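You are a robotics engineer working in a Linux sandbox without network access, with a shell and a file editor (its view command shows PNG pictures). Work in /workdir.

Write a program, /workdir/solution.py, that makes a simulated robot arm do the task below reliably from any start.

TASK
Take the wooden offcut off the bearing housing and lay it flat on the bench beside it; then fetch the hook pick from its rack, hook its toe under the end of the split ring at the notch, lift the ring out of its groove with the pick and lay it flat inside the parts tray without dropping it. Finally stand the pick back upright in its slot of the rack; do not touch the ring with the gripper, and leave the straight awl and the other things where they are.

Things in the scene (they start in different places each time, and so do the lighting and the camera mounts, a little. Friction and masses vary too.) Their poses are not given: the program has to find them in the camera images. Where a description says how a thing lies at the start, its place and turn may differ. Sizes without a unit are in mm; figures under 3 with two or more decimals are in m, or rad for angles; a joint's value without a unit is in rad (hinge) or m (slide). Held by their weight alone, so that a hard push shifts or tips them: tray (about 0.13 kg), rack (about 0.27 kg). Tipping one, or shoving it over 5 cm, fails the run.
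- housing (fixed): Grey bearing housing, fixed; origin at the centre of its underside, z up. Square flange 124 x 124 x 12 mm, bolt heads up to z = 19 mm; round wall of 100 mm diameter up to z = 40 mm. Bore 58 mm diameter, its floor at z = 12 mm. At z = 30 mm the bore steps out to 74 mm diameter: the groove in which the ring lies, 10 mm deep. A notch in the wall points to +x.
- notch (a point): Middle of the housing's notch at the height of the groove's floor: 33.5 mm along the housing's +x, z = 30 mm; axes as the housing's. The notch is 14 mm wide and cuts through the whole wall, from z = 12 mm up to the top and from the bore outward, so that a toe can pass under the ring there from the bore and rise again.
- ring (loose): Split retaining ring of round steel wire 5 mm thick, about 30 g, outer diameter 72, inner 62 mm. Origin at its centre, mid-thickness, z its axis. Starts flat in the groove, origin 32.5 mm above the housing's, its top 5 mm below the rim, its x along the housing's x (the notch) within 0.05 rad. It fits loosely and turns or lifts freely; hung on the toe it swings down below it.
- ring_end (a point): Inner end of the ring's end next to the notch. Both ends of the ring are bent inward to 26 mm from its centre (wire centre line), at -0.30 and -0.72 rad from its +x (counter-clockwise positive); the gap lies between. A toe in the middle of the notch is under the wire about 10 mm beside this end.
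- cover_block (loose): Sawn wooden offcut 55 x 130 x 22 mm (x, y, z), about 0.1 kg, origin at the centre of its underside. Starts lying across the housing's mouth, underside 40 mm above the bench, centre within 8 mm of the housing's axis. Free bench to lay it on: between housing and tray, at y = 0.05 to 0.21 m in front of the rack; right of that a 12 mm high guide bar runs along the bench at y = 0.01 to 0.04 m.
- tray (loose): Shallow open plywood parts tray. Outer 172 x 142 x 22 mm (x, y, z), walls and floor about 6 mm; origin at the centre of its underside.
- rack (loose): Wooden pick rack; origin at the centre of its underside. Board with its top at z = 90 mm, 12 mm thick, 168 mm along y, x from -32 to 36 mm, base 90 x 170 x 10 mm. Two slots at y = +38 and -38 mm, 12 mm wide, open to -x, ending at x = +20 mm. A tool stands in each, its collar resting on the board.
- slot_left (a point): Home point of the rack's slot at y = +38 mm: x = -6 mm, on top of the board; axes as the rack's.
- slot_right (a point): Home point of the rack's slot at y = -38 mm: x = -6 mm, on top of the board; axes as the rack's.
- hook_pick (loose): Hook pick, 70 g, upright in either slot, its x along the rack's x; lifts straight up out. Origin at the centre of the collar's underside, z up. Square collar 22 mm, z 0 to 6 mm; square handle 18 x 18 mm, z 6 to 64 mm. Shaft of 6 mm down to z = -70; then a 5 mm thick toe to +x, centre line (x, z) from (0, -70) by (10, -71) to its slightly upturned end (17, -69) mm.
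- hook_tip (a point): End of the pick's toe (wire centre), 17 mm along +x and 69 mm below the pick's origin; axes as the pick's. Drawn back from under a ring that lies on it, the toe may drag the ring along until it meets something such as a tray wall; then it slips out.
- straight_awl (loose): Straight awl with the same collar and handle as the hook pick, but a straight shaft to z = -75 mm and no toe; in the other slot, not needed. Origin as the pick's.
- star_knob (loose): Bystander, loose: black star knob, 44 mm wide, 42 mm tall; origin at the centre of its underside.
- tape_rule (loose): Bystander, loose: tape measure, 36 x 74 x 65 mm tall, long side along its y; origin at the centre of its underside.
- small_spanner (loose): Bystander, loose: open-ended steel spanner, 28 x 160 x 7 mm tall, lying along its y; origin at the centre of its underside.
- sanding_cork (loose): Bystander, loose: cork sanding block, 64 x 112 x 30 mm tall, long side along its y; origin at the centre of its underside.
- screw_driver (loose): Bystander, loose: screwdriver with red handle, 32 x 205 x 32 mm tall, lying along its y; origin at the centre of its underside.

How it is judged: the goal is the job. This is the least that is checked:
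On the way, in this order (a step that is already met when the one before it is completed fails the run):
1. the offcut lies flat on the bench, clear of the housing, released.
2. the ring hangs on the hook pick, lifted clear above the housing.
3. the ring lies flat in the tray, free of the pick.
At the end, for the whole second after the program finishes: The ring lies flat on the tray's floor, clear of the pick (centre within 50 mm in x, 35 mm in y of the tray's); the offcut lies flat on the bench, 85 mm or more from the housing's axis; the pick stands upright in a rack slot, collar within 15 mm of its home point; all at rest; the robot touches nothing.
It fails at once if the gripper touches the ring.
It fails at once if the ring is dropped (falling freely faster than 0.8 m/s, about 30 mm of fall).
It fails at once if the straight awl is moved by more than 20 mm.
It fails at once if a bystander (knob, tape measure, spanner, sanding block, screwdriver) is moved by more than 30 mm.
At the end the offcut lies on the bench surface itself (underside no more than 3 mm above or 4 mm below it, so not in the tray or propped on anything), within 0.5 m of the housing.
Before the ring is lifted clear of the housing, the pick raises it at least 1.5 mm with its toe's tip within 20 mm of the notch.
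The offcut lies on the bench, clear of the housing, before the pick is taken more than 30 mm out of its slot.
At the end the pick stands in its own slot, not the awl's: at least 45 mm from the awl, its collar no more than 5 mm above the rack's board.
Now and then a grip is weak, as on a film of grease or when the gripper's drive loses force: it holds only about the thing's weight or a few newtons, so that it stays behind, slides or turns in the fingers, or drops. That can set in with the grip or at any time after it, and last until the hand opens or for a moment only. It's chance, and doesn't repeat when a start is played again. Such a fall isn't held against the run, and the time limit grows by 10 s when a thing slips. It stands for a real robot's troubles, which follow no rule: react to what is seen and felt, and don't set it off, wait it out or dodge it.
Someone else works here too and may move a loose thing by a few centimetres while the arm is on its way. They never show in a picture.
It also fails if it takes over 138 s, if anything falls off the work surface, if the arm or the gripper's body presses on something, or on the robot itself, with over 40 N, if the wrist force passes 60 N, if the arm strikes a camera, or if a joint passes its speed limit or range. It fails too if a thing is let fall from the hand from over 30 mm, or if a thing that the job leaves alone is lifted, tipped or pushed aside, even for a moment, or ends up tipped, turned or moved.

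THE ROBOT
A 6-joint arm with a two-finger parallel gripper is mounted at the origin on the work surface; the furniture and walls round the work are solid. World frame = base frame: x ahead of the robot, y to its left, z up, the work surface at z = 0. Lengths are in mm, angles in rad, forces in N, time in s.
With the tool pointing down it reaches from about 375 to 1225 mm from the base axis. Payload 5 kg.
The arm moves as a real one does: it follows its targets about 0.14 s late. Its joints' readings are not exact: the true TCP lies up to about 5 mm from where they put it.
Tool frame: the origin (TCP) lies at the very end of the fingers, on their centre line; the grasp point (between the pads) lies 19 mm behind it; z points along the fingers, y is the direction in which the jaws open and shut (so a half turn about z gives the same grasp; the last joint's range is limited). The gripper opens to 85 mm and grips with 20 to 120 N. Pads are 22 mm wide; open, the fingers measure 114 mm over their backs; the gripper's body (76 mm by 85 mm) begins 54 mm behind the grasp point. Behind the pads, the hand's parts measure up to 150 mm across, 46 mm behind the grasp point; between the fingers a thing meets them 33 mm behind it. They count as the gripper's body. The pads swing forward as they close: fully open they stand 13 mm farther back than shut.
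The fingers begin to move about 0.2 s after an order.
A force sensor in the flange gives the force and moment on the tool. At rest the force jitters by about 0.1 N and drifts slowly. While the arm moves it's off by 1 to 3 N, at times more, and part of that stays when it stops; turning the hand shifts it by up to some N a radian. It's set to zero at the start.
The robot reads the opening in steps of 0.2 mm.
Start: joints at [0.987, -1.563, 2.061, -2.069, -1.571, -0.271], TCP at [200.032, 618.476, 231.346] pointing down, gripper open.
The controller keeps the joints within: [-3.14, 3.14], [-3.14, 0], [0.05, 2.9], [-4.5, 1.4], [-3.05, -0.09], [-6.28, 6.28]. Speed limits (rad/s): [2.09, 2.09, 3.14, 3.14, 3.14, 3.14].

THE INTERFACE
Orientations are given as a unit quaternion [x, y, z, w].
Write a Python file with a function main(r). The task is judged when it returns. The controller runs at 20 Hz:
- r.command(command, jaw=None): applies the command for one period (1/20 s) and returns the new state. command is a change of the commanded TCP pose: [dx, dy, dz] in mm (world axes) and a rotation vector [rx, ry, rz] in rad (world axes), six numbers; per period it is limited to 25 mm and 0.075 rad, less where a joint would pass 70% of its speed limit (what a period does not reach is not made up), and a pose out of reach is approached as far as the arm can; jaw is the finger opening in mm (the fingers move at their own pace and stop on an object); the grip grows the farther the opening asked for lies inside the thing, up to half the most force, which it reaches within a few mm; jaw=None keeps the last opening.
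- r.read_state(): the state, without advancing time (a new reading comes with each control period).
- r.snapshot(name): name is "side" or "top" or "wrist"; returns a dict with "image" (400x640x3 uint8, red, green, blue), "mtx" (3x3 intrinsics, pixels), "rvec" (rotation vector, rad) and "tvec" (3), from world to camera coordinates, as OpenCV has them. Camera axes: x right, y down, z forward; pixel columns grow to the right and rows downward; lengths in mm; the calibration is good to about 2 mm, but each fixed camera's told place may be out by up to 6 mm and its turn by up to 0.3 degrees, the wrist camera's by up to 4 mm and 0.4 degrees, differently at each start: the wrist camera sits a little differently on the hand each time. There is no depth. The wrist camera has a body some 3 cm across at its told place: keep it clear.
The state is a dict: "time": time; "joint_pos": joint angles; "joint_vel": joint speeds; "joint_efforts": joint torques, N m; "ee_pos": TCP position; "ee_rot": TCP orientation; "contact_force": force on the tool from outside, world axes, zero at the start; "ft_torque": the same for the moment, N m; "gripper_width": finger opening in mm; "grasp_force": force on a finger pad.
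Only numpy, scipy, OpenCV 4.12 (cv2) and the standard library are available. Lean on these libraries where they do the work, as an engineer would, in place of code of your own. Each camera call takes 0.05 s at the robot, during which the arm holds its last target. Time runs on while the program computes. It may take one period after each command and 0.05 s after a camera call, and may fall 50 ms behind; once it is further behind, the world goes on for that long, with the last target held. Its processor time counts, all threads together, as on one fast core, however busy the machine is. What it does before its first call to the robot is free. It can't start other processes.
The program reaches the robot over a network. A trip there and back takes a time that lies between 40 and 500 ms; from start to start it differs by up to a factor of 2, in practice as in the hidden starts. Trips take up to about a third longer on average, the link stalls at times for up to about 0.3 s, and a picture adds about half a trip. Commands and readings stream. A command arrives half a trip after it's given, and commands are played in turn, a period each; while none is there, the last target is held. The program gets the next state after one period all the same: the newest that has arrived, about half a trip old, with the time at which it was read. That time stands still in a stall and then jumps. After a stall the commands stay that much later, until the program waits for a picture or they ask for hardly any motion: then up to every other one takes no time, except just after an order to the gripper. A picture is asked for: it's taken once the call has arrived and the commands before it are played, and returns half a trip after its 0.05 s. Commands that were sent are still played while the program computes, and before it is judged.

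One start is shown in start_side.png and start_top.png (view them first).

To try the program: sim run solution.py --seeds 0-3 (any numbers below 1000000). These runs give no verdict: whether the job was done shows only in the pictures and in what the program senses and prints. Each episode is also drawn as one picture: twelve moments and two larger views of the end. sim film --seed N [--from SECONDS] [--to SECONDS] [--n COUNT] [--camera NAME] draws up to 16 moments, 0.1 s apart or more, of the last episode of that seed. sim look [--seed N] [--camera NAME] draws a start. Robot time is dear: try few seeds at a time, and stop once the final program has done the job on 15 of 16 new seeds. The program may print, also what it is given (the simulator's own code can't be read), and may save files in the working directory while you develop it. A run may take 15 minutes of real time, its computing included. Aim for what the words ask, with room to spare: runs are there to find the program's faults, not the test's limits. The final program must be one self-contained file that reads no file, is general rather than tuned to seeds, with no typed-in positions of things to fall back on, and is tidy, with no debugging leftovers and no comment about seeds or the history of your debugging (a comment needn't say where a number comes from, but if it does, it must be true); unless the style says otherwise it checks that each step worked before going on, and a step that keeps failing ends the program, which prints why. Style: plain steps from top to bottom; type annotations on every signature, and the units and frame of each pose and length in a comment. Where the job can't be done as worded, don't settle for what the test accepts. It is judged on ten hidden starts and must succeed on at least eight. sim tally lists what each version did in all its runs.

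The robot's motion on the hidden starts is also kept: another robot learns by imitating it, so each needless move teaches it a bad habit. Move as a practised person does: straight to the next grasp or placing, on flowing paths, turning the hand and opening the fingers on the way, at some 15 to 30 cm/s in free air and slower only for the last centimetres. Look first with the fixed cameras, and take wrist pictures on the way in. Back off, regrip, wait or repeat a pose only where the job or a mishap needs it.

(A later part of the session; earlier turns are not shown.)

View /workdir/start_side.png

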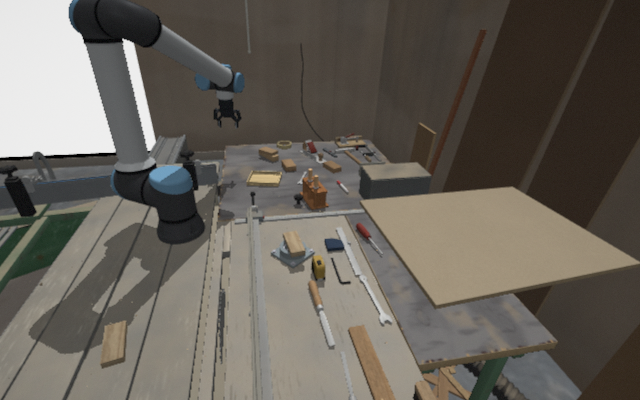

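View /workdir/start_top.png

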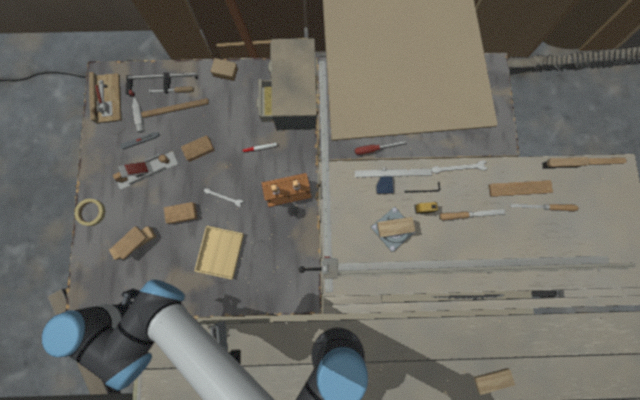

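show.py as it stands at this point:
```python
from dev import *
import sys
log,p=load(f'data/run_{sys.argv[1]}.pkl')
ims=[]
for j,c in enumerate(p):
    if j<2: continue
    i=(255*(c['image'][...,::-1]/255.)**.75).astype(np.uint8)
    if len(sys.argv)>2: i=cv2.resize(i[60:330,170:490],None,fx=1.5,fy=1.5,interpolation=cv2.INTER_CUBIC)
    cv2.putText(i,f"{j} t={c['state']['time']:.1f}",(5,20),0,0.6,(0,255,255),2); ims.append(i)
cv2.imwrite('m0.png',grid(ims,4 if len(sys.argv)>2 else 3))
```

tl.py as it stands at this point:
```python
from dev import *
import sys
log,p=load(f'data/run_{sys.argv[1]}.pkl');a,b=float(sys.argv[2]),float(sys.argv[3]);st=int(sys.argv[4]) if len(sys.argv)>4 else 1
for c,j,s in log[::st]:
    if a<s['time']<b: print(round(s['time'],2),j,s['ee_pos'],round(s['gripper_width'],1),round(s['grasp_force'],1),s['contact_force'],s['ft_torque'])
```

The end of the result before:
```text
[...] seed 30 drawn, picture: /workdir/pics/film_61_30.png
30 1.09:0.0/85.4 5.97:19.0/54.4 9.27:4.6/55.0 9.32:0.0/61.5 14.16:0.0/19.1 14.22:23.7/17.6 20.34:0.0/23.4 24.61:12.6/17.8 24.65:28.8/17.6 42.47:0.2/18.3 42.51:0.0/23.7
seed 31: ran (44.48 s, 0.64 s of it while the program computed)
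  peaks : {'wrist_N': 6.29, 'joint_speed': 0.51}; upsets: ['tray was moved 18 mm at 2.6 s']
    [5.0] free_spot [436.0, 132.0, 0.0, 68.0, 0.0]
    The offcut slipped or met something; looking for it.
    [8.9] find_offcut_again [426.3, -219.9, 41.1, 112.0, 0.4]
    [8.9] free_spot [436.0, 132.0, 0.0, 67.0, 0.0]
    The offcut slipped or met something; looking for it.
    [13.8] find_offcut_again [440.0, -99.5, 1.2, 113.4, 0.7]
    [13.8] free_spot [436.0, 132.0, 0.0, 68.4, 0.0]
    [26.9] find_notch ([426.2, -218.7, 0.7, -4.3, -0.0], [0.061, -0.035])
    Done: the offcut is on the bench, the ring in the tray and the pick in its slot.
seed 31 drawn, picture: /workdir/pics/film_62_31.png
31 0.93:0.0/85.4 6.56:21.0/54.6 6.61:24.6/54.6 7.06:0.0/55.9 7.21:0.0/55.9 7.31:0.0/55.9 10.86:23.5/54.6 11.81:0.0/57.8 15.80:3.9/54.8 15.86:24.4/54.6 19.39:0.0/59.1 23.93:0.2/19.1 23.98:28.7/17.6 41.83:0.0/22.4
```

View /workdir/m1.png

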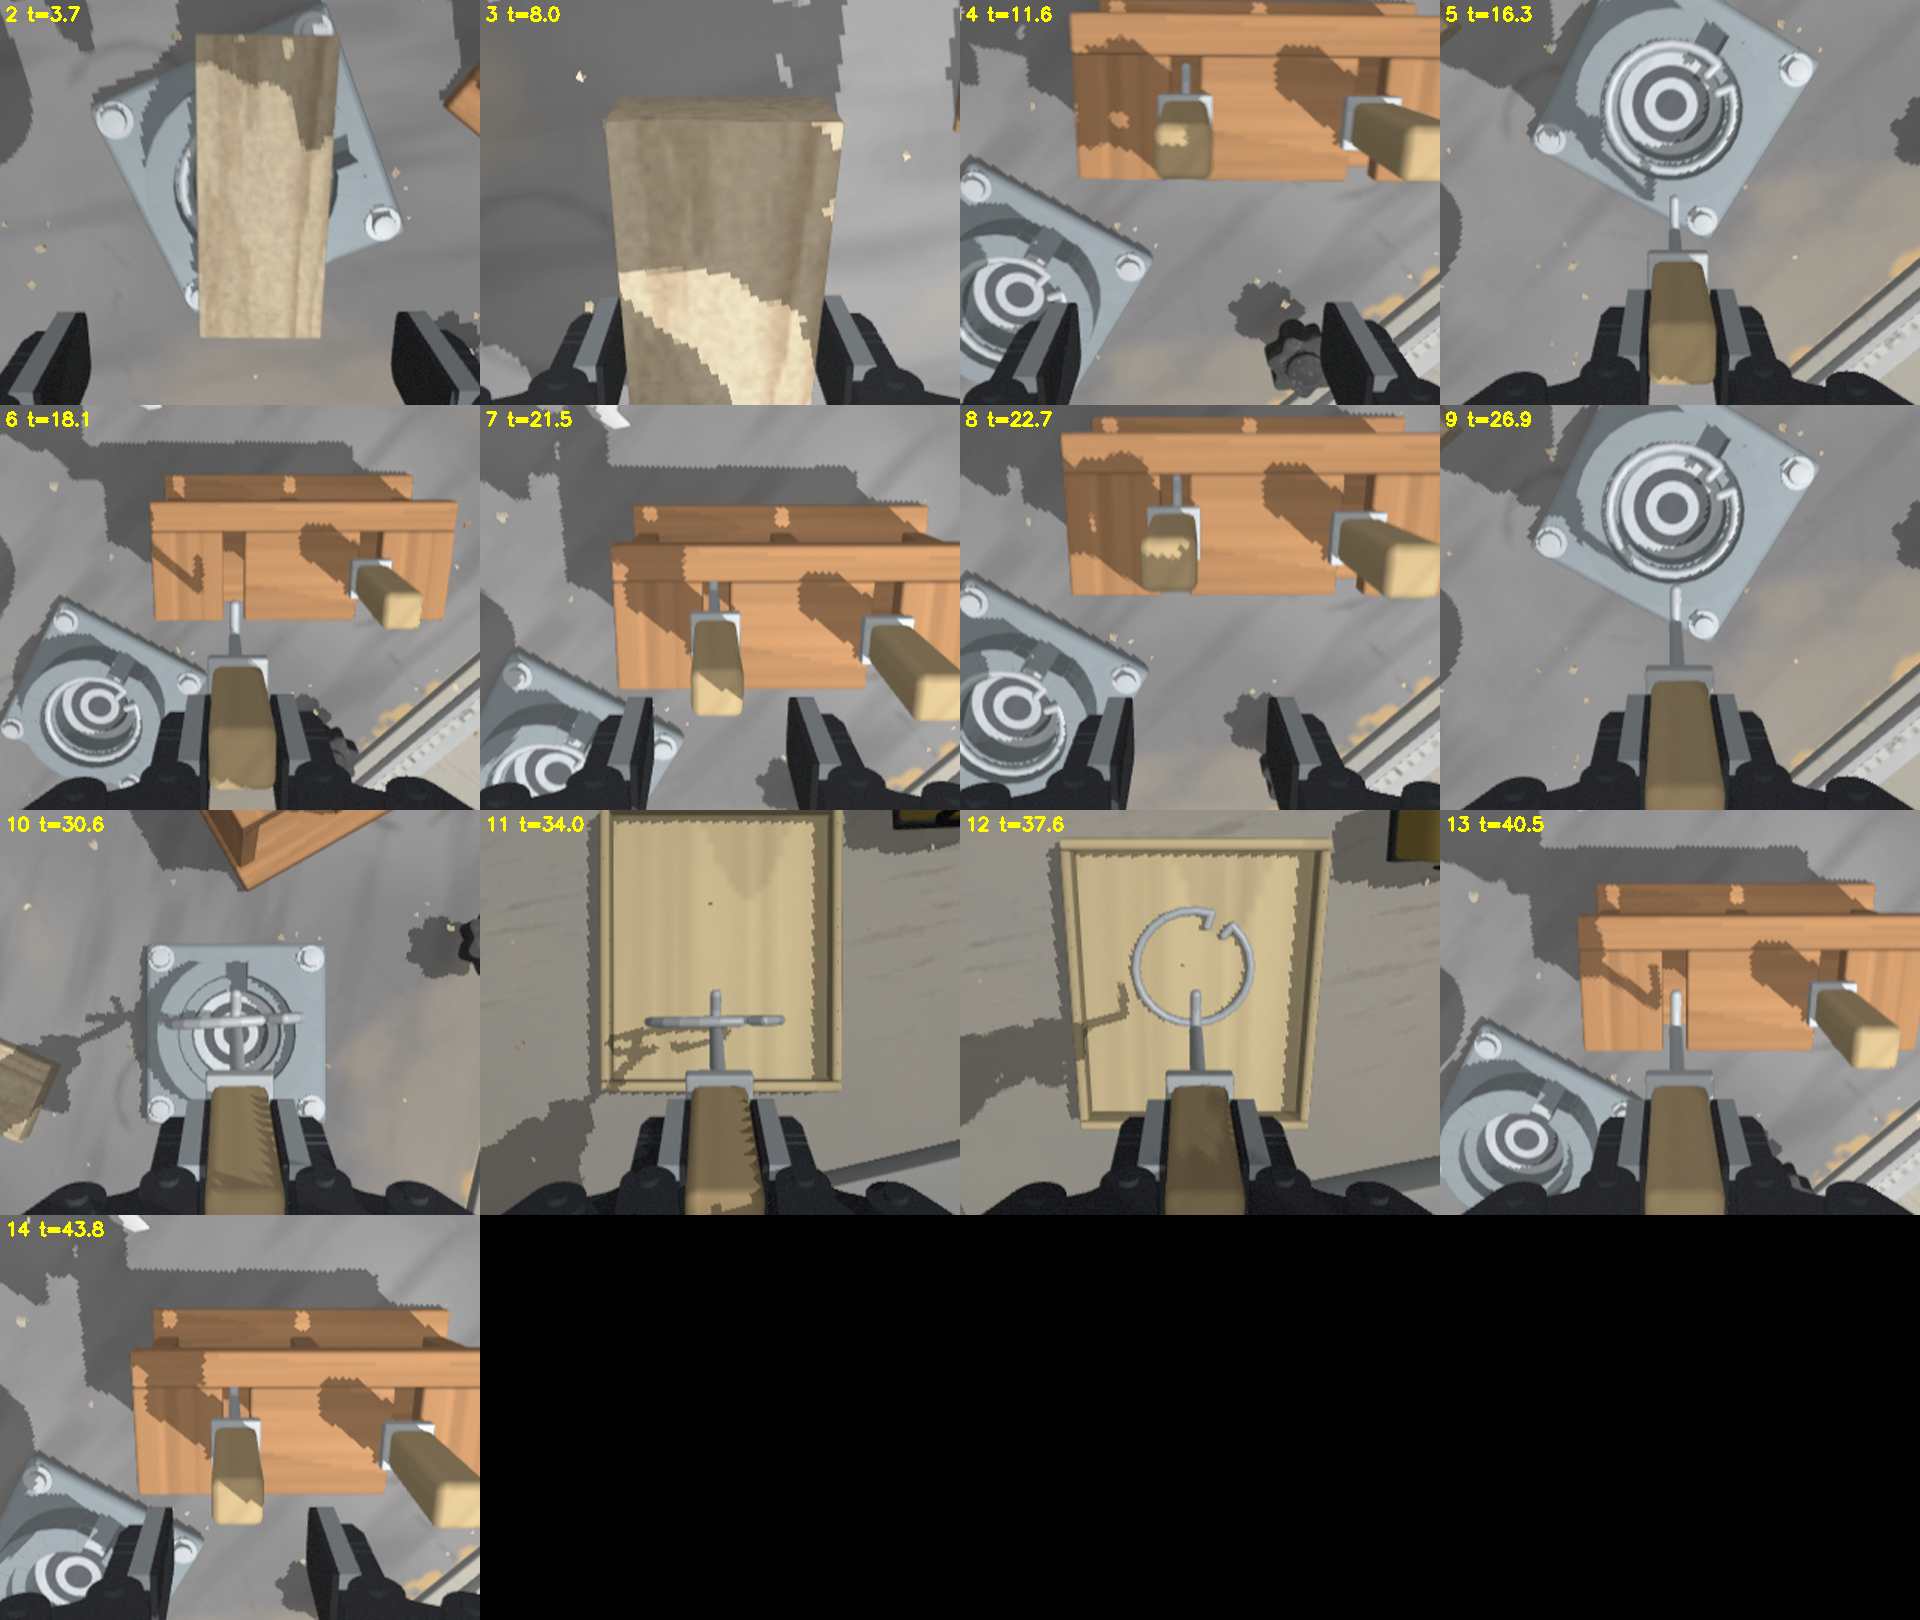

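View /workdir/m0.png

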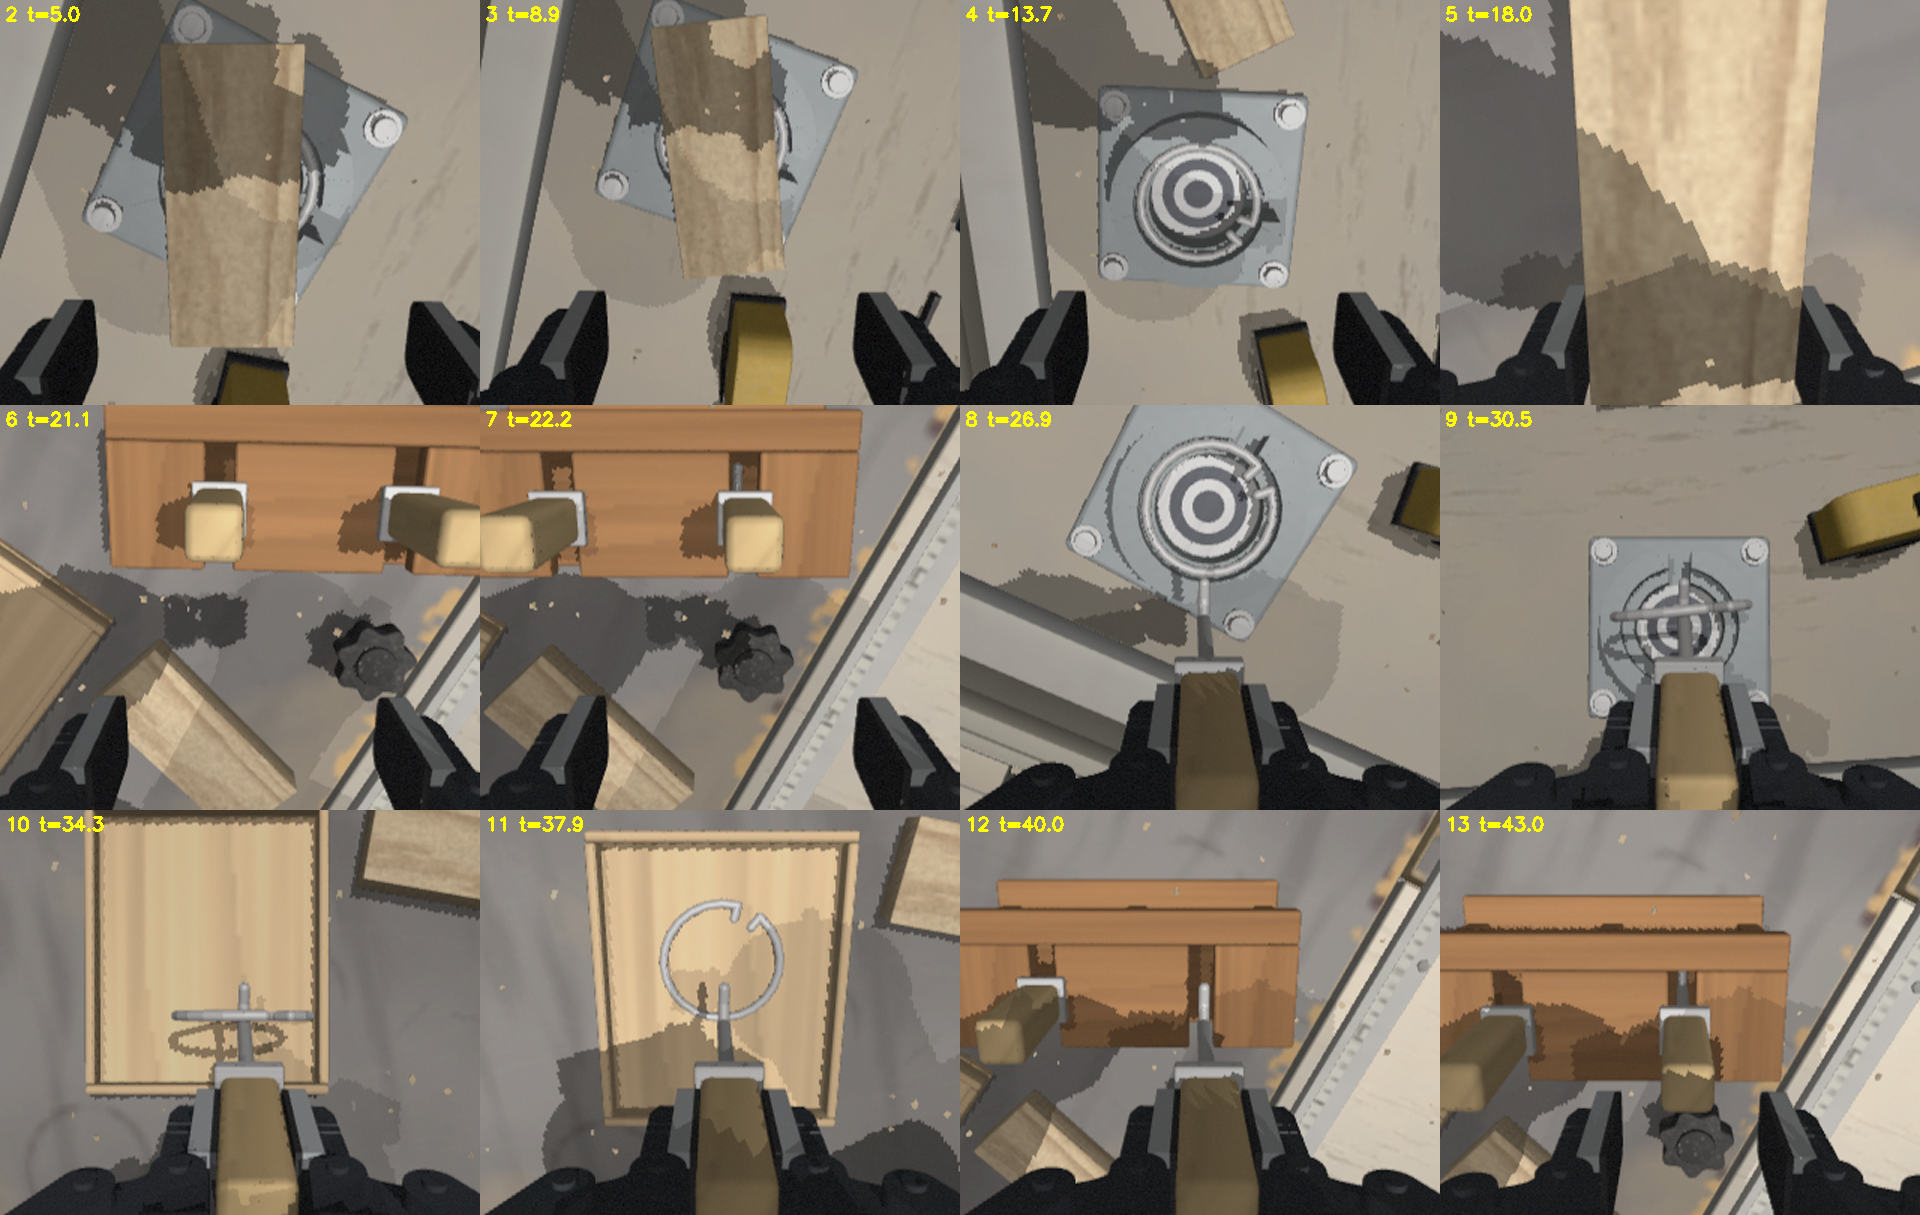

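```bash
cd /workdir; python3 show.py 31; python3 -c "
import cv2
cv2.imwrite('m0.png',cv2.imread('m0.png')[:800])"; python3 tl.py 31 14.5 20 4; sim film --seed 31 --from 14.2 --to 19.5 --n 12 --camera wrist
```

View /workdir/m0.png

```text
14.55 72.0 [ 432.28 -168.2   146.73] 72.0 0.0 [-2.45 -1.48  0.41] [-0.04  0.02 -0.02]
14.76 72.0 [ 436.76 -130.63  103.75] 72.0 0.0 [-1.65  1.53 -0.76] [ 0.06  0.01 -0.04]
14.96 72.0 [ 439.51 -105.52   60.93] 72.0 0.0 [-2.93  2.82  0.93] [ 0.15  0.03 -0.03]
15.16 72.0 [439.91 -99.74  28.  ] 72.0 0.0 [-1.98  0.87  0.15] [ 0.03  0.03 -0.04]
15.36 54.05 [439.93 -99.45   8.71] 72.0 0.0 [-3.02  1.09 -0.16] [ 0.02  0.03 -0.05]
15.56 54.05 [439.93 -99.47   2.72] 72.0 0.0 [-2.53  1.25  0.08] [ 0.02  0.03 -0.03]
15.75 54.05 [440.01 -99.52   2.23] 61.5 0.0 [-2.72  0.83  0.04] [ 0.03  0.05 -0.04]
15.95 54.05 [440.22 -99.66   2.36] 54.6 24.4 [-3.12  1.16  4.91] [ 0.13  0.23 -0.03]
16.16 54.05 [440.21 -99.65   2.36] 54.6 24.4 [-3.24  1.48  4.62] [ 0.14  0.23 -0.04]
16.36 54.05 [439.9  -99.46   3.74] 54.4 24.5 [-2.66  1.3  -1.69] [-0.01  0.02 -0.05]
16.56 54.05 [439.83 -99.27  22.23] 54.4 24.5 [-2.08  0.25 -2.88] [-0.05  0.04 -0.05]
16.76 54.05 [440.39 -89.65  58.89] 54.4 24.5 [-1.79 -1.68 -0.33] [-0.23  0.03 -0.04]
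16.96 54.05 [439.85 -48.93  73.72] 54.4 24.6 [-2.85  1.86 -0.13] [-0.08  0.02 -0.04]
17.16 54.05 [438.76   5.76  74.92] 54.4 24.6 [-1.51 -0.15 -1.91] [-0.01  0.02 -0.03]
17.36 54.05 [437.77  61.56  74.89] 54.4 24.6 [ 0.8  -0.47  1.55] [ 0.   -0.   -0.01]
17.56 54.05 [436.96 110.33  68.49] 54.4 24.6 [-1.58  2.    0.93] [ 0.19 -0.    0.01]
18.24 54.05 [435.93 132.01  38.16] 54.4 24.6 [-0.29 -0.3  -0.58] [-0.05  0.02 -0.  ]
18.44 54.05 [435.96 132.01  37.99] 54.4 24.6 [-0.02 -0.2  -0.17] [-0.04  0.01 -0.  ]
18.64 54.05 [436.13 132.    31.87] 54.4 24.6 [ 0.31 -0.21 -0.21] [-0.03  0.    0.01]
18.84 54.05 [435.99 132.    16.36] 54.4 24.6 [-0.27 -0.81 -0.92] [-0.02  0.02 -0.  ]
19.04 70 [435.88 132.     6.98] 54.4 24.6 [ 0.38 -0.89 -1.12] [-0.03  0.01  0.02]
19.24 70 [435.9  132.     4.81] 54.4 24.6 [ 0.15 -0.6  -0.64] [-0.04  0.01 -0.  ]
19.43 70 [435.98 132.01   4.7 ] 65.1 0.0 [ 0.02 -0.26  0.19] [-0.01  0.01  0.01]
19.64 70 [436.  132.    4.7] 70.1 0.0 [-0.43 -0.53  0.16] [-0.02 -0.   -0.  ]
19.84 70 [435.89 132.     6.18] 70.1 0.0 [-0.37 -0.07 -1.05] [-0.01  0.    0.  ]
picture: /workdir/pics/part_6_31.png
```

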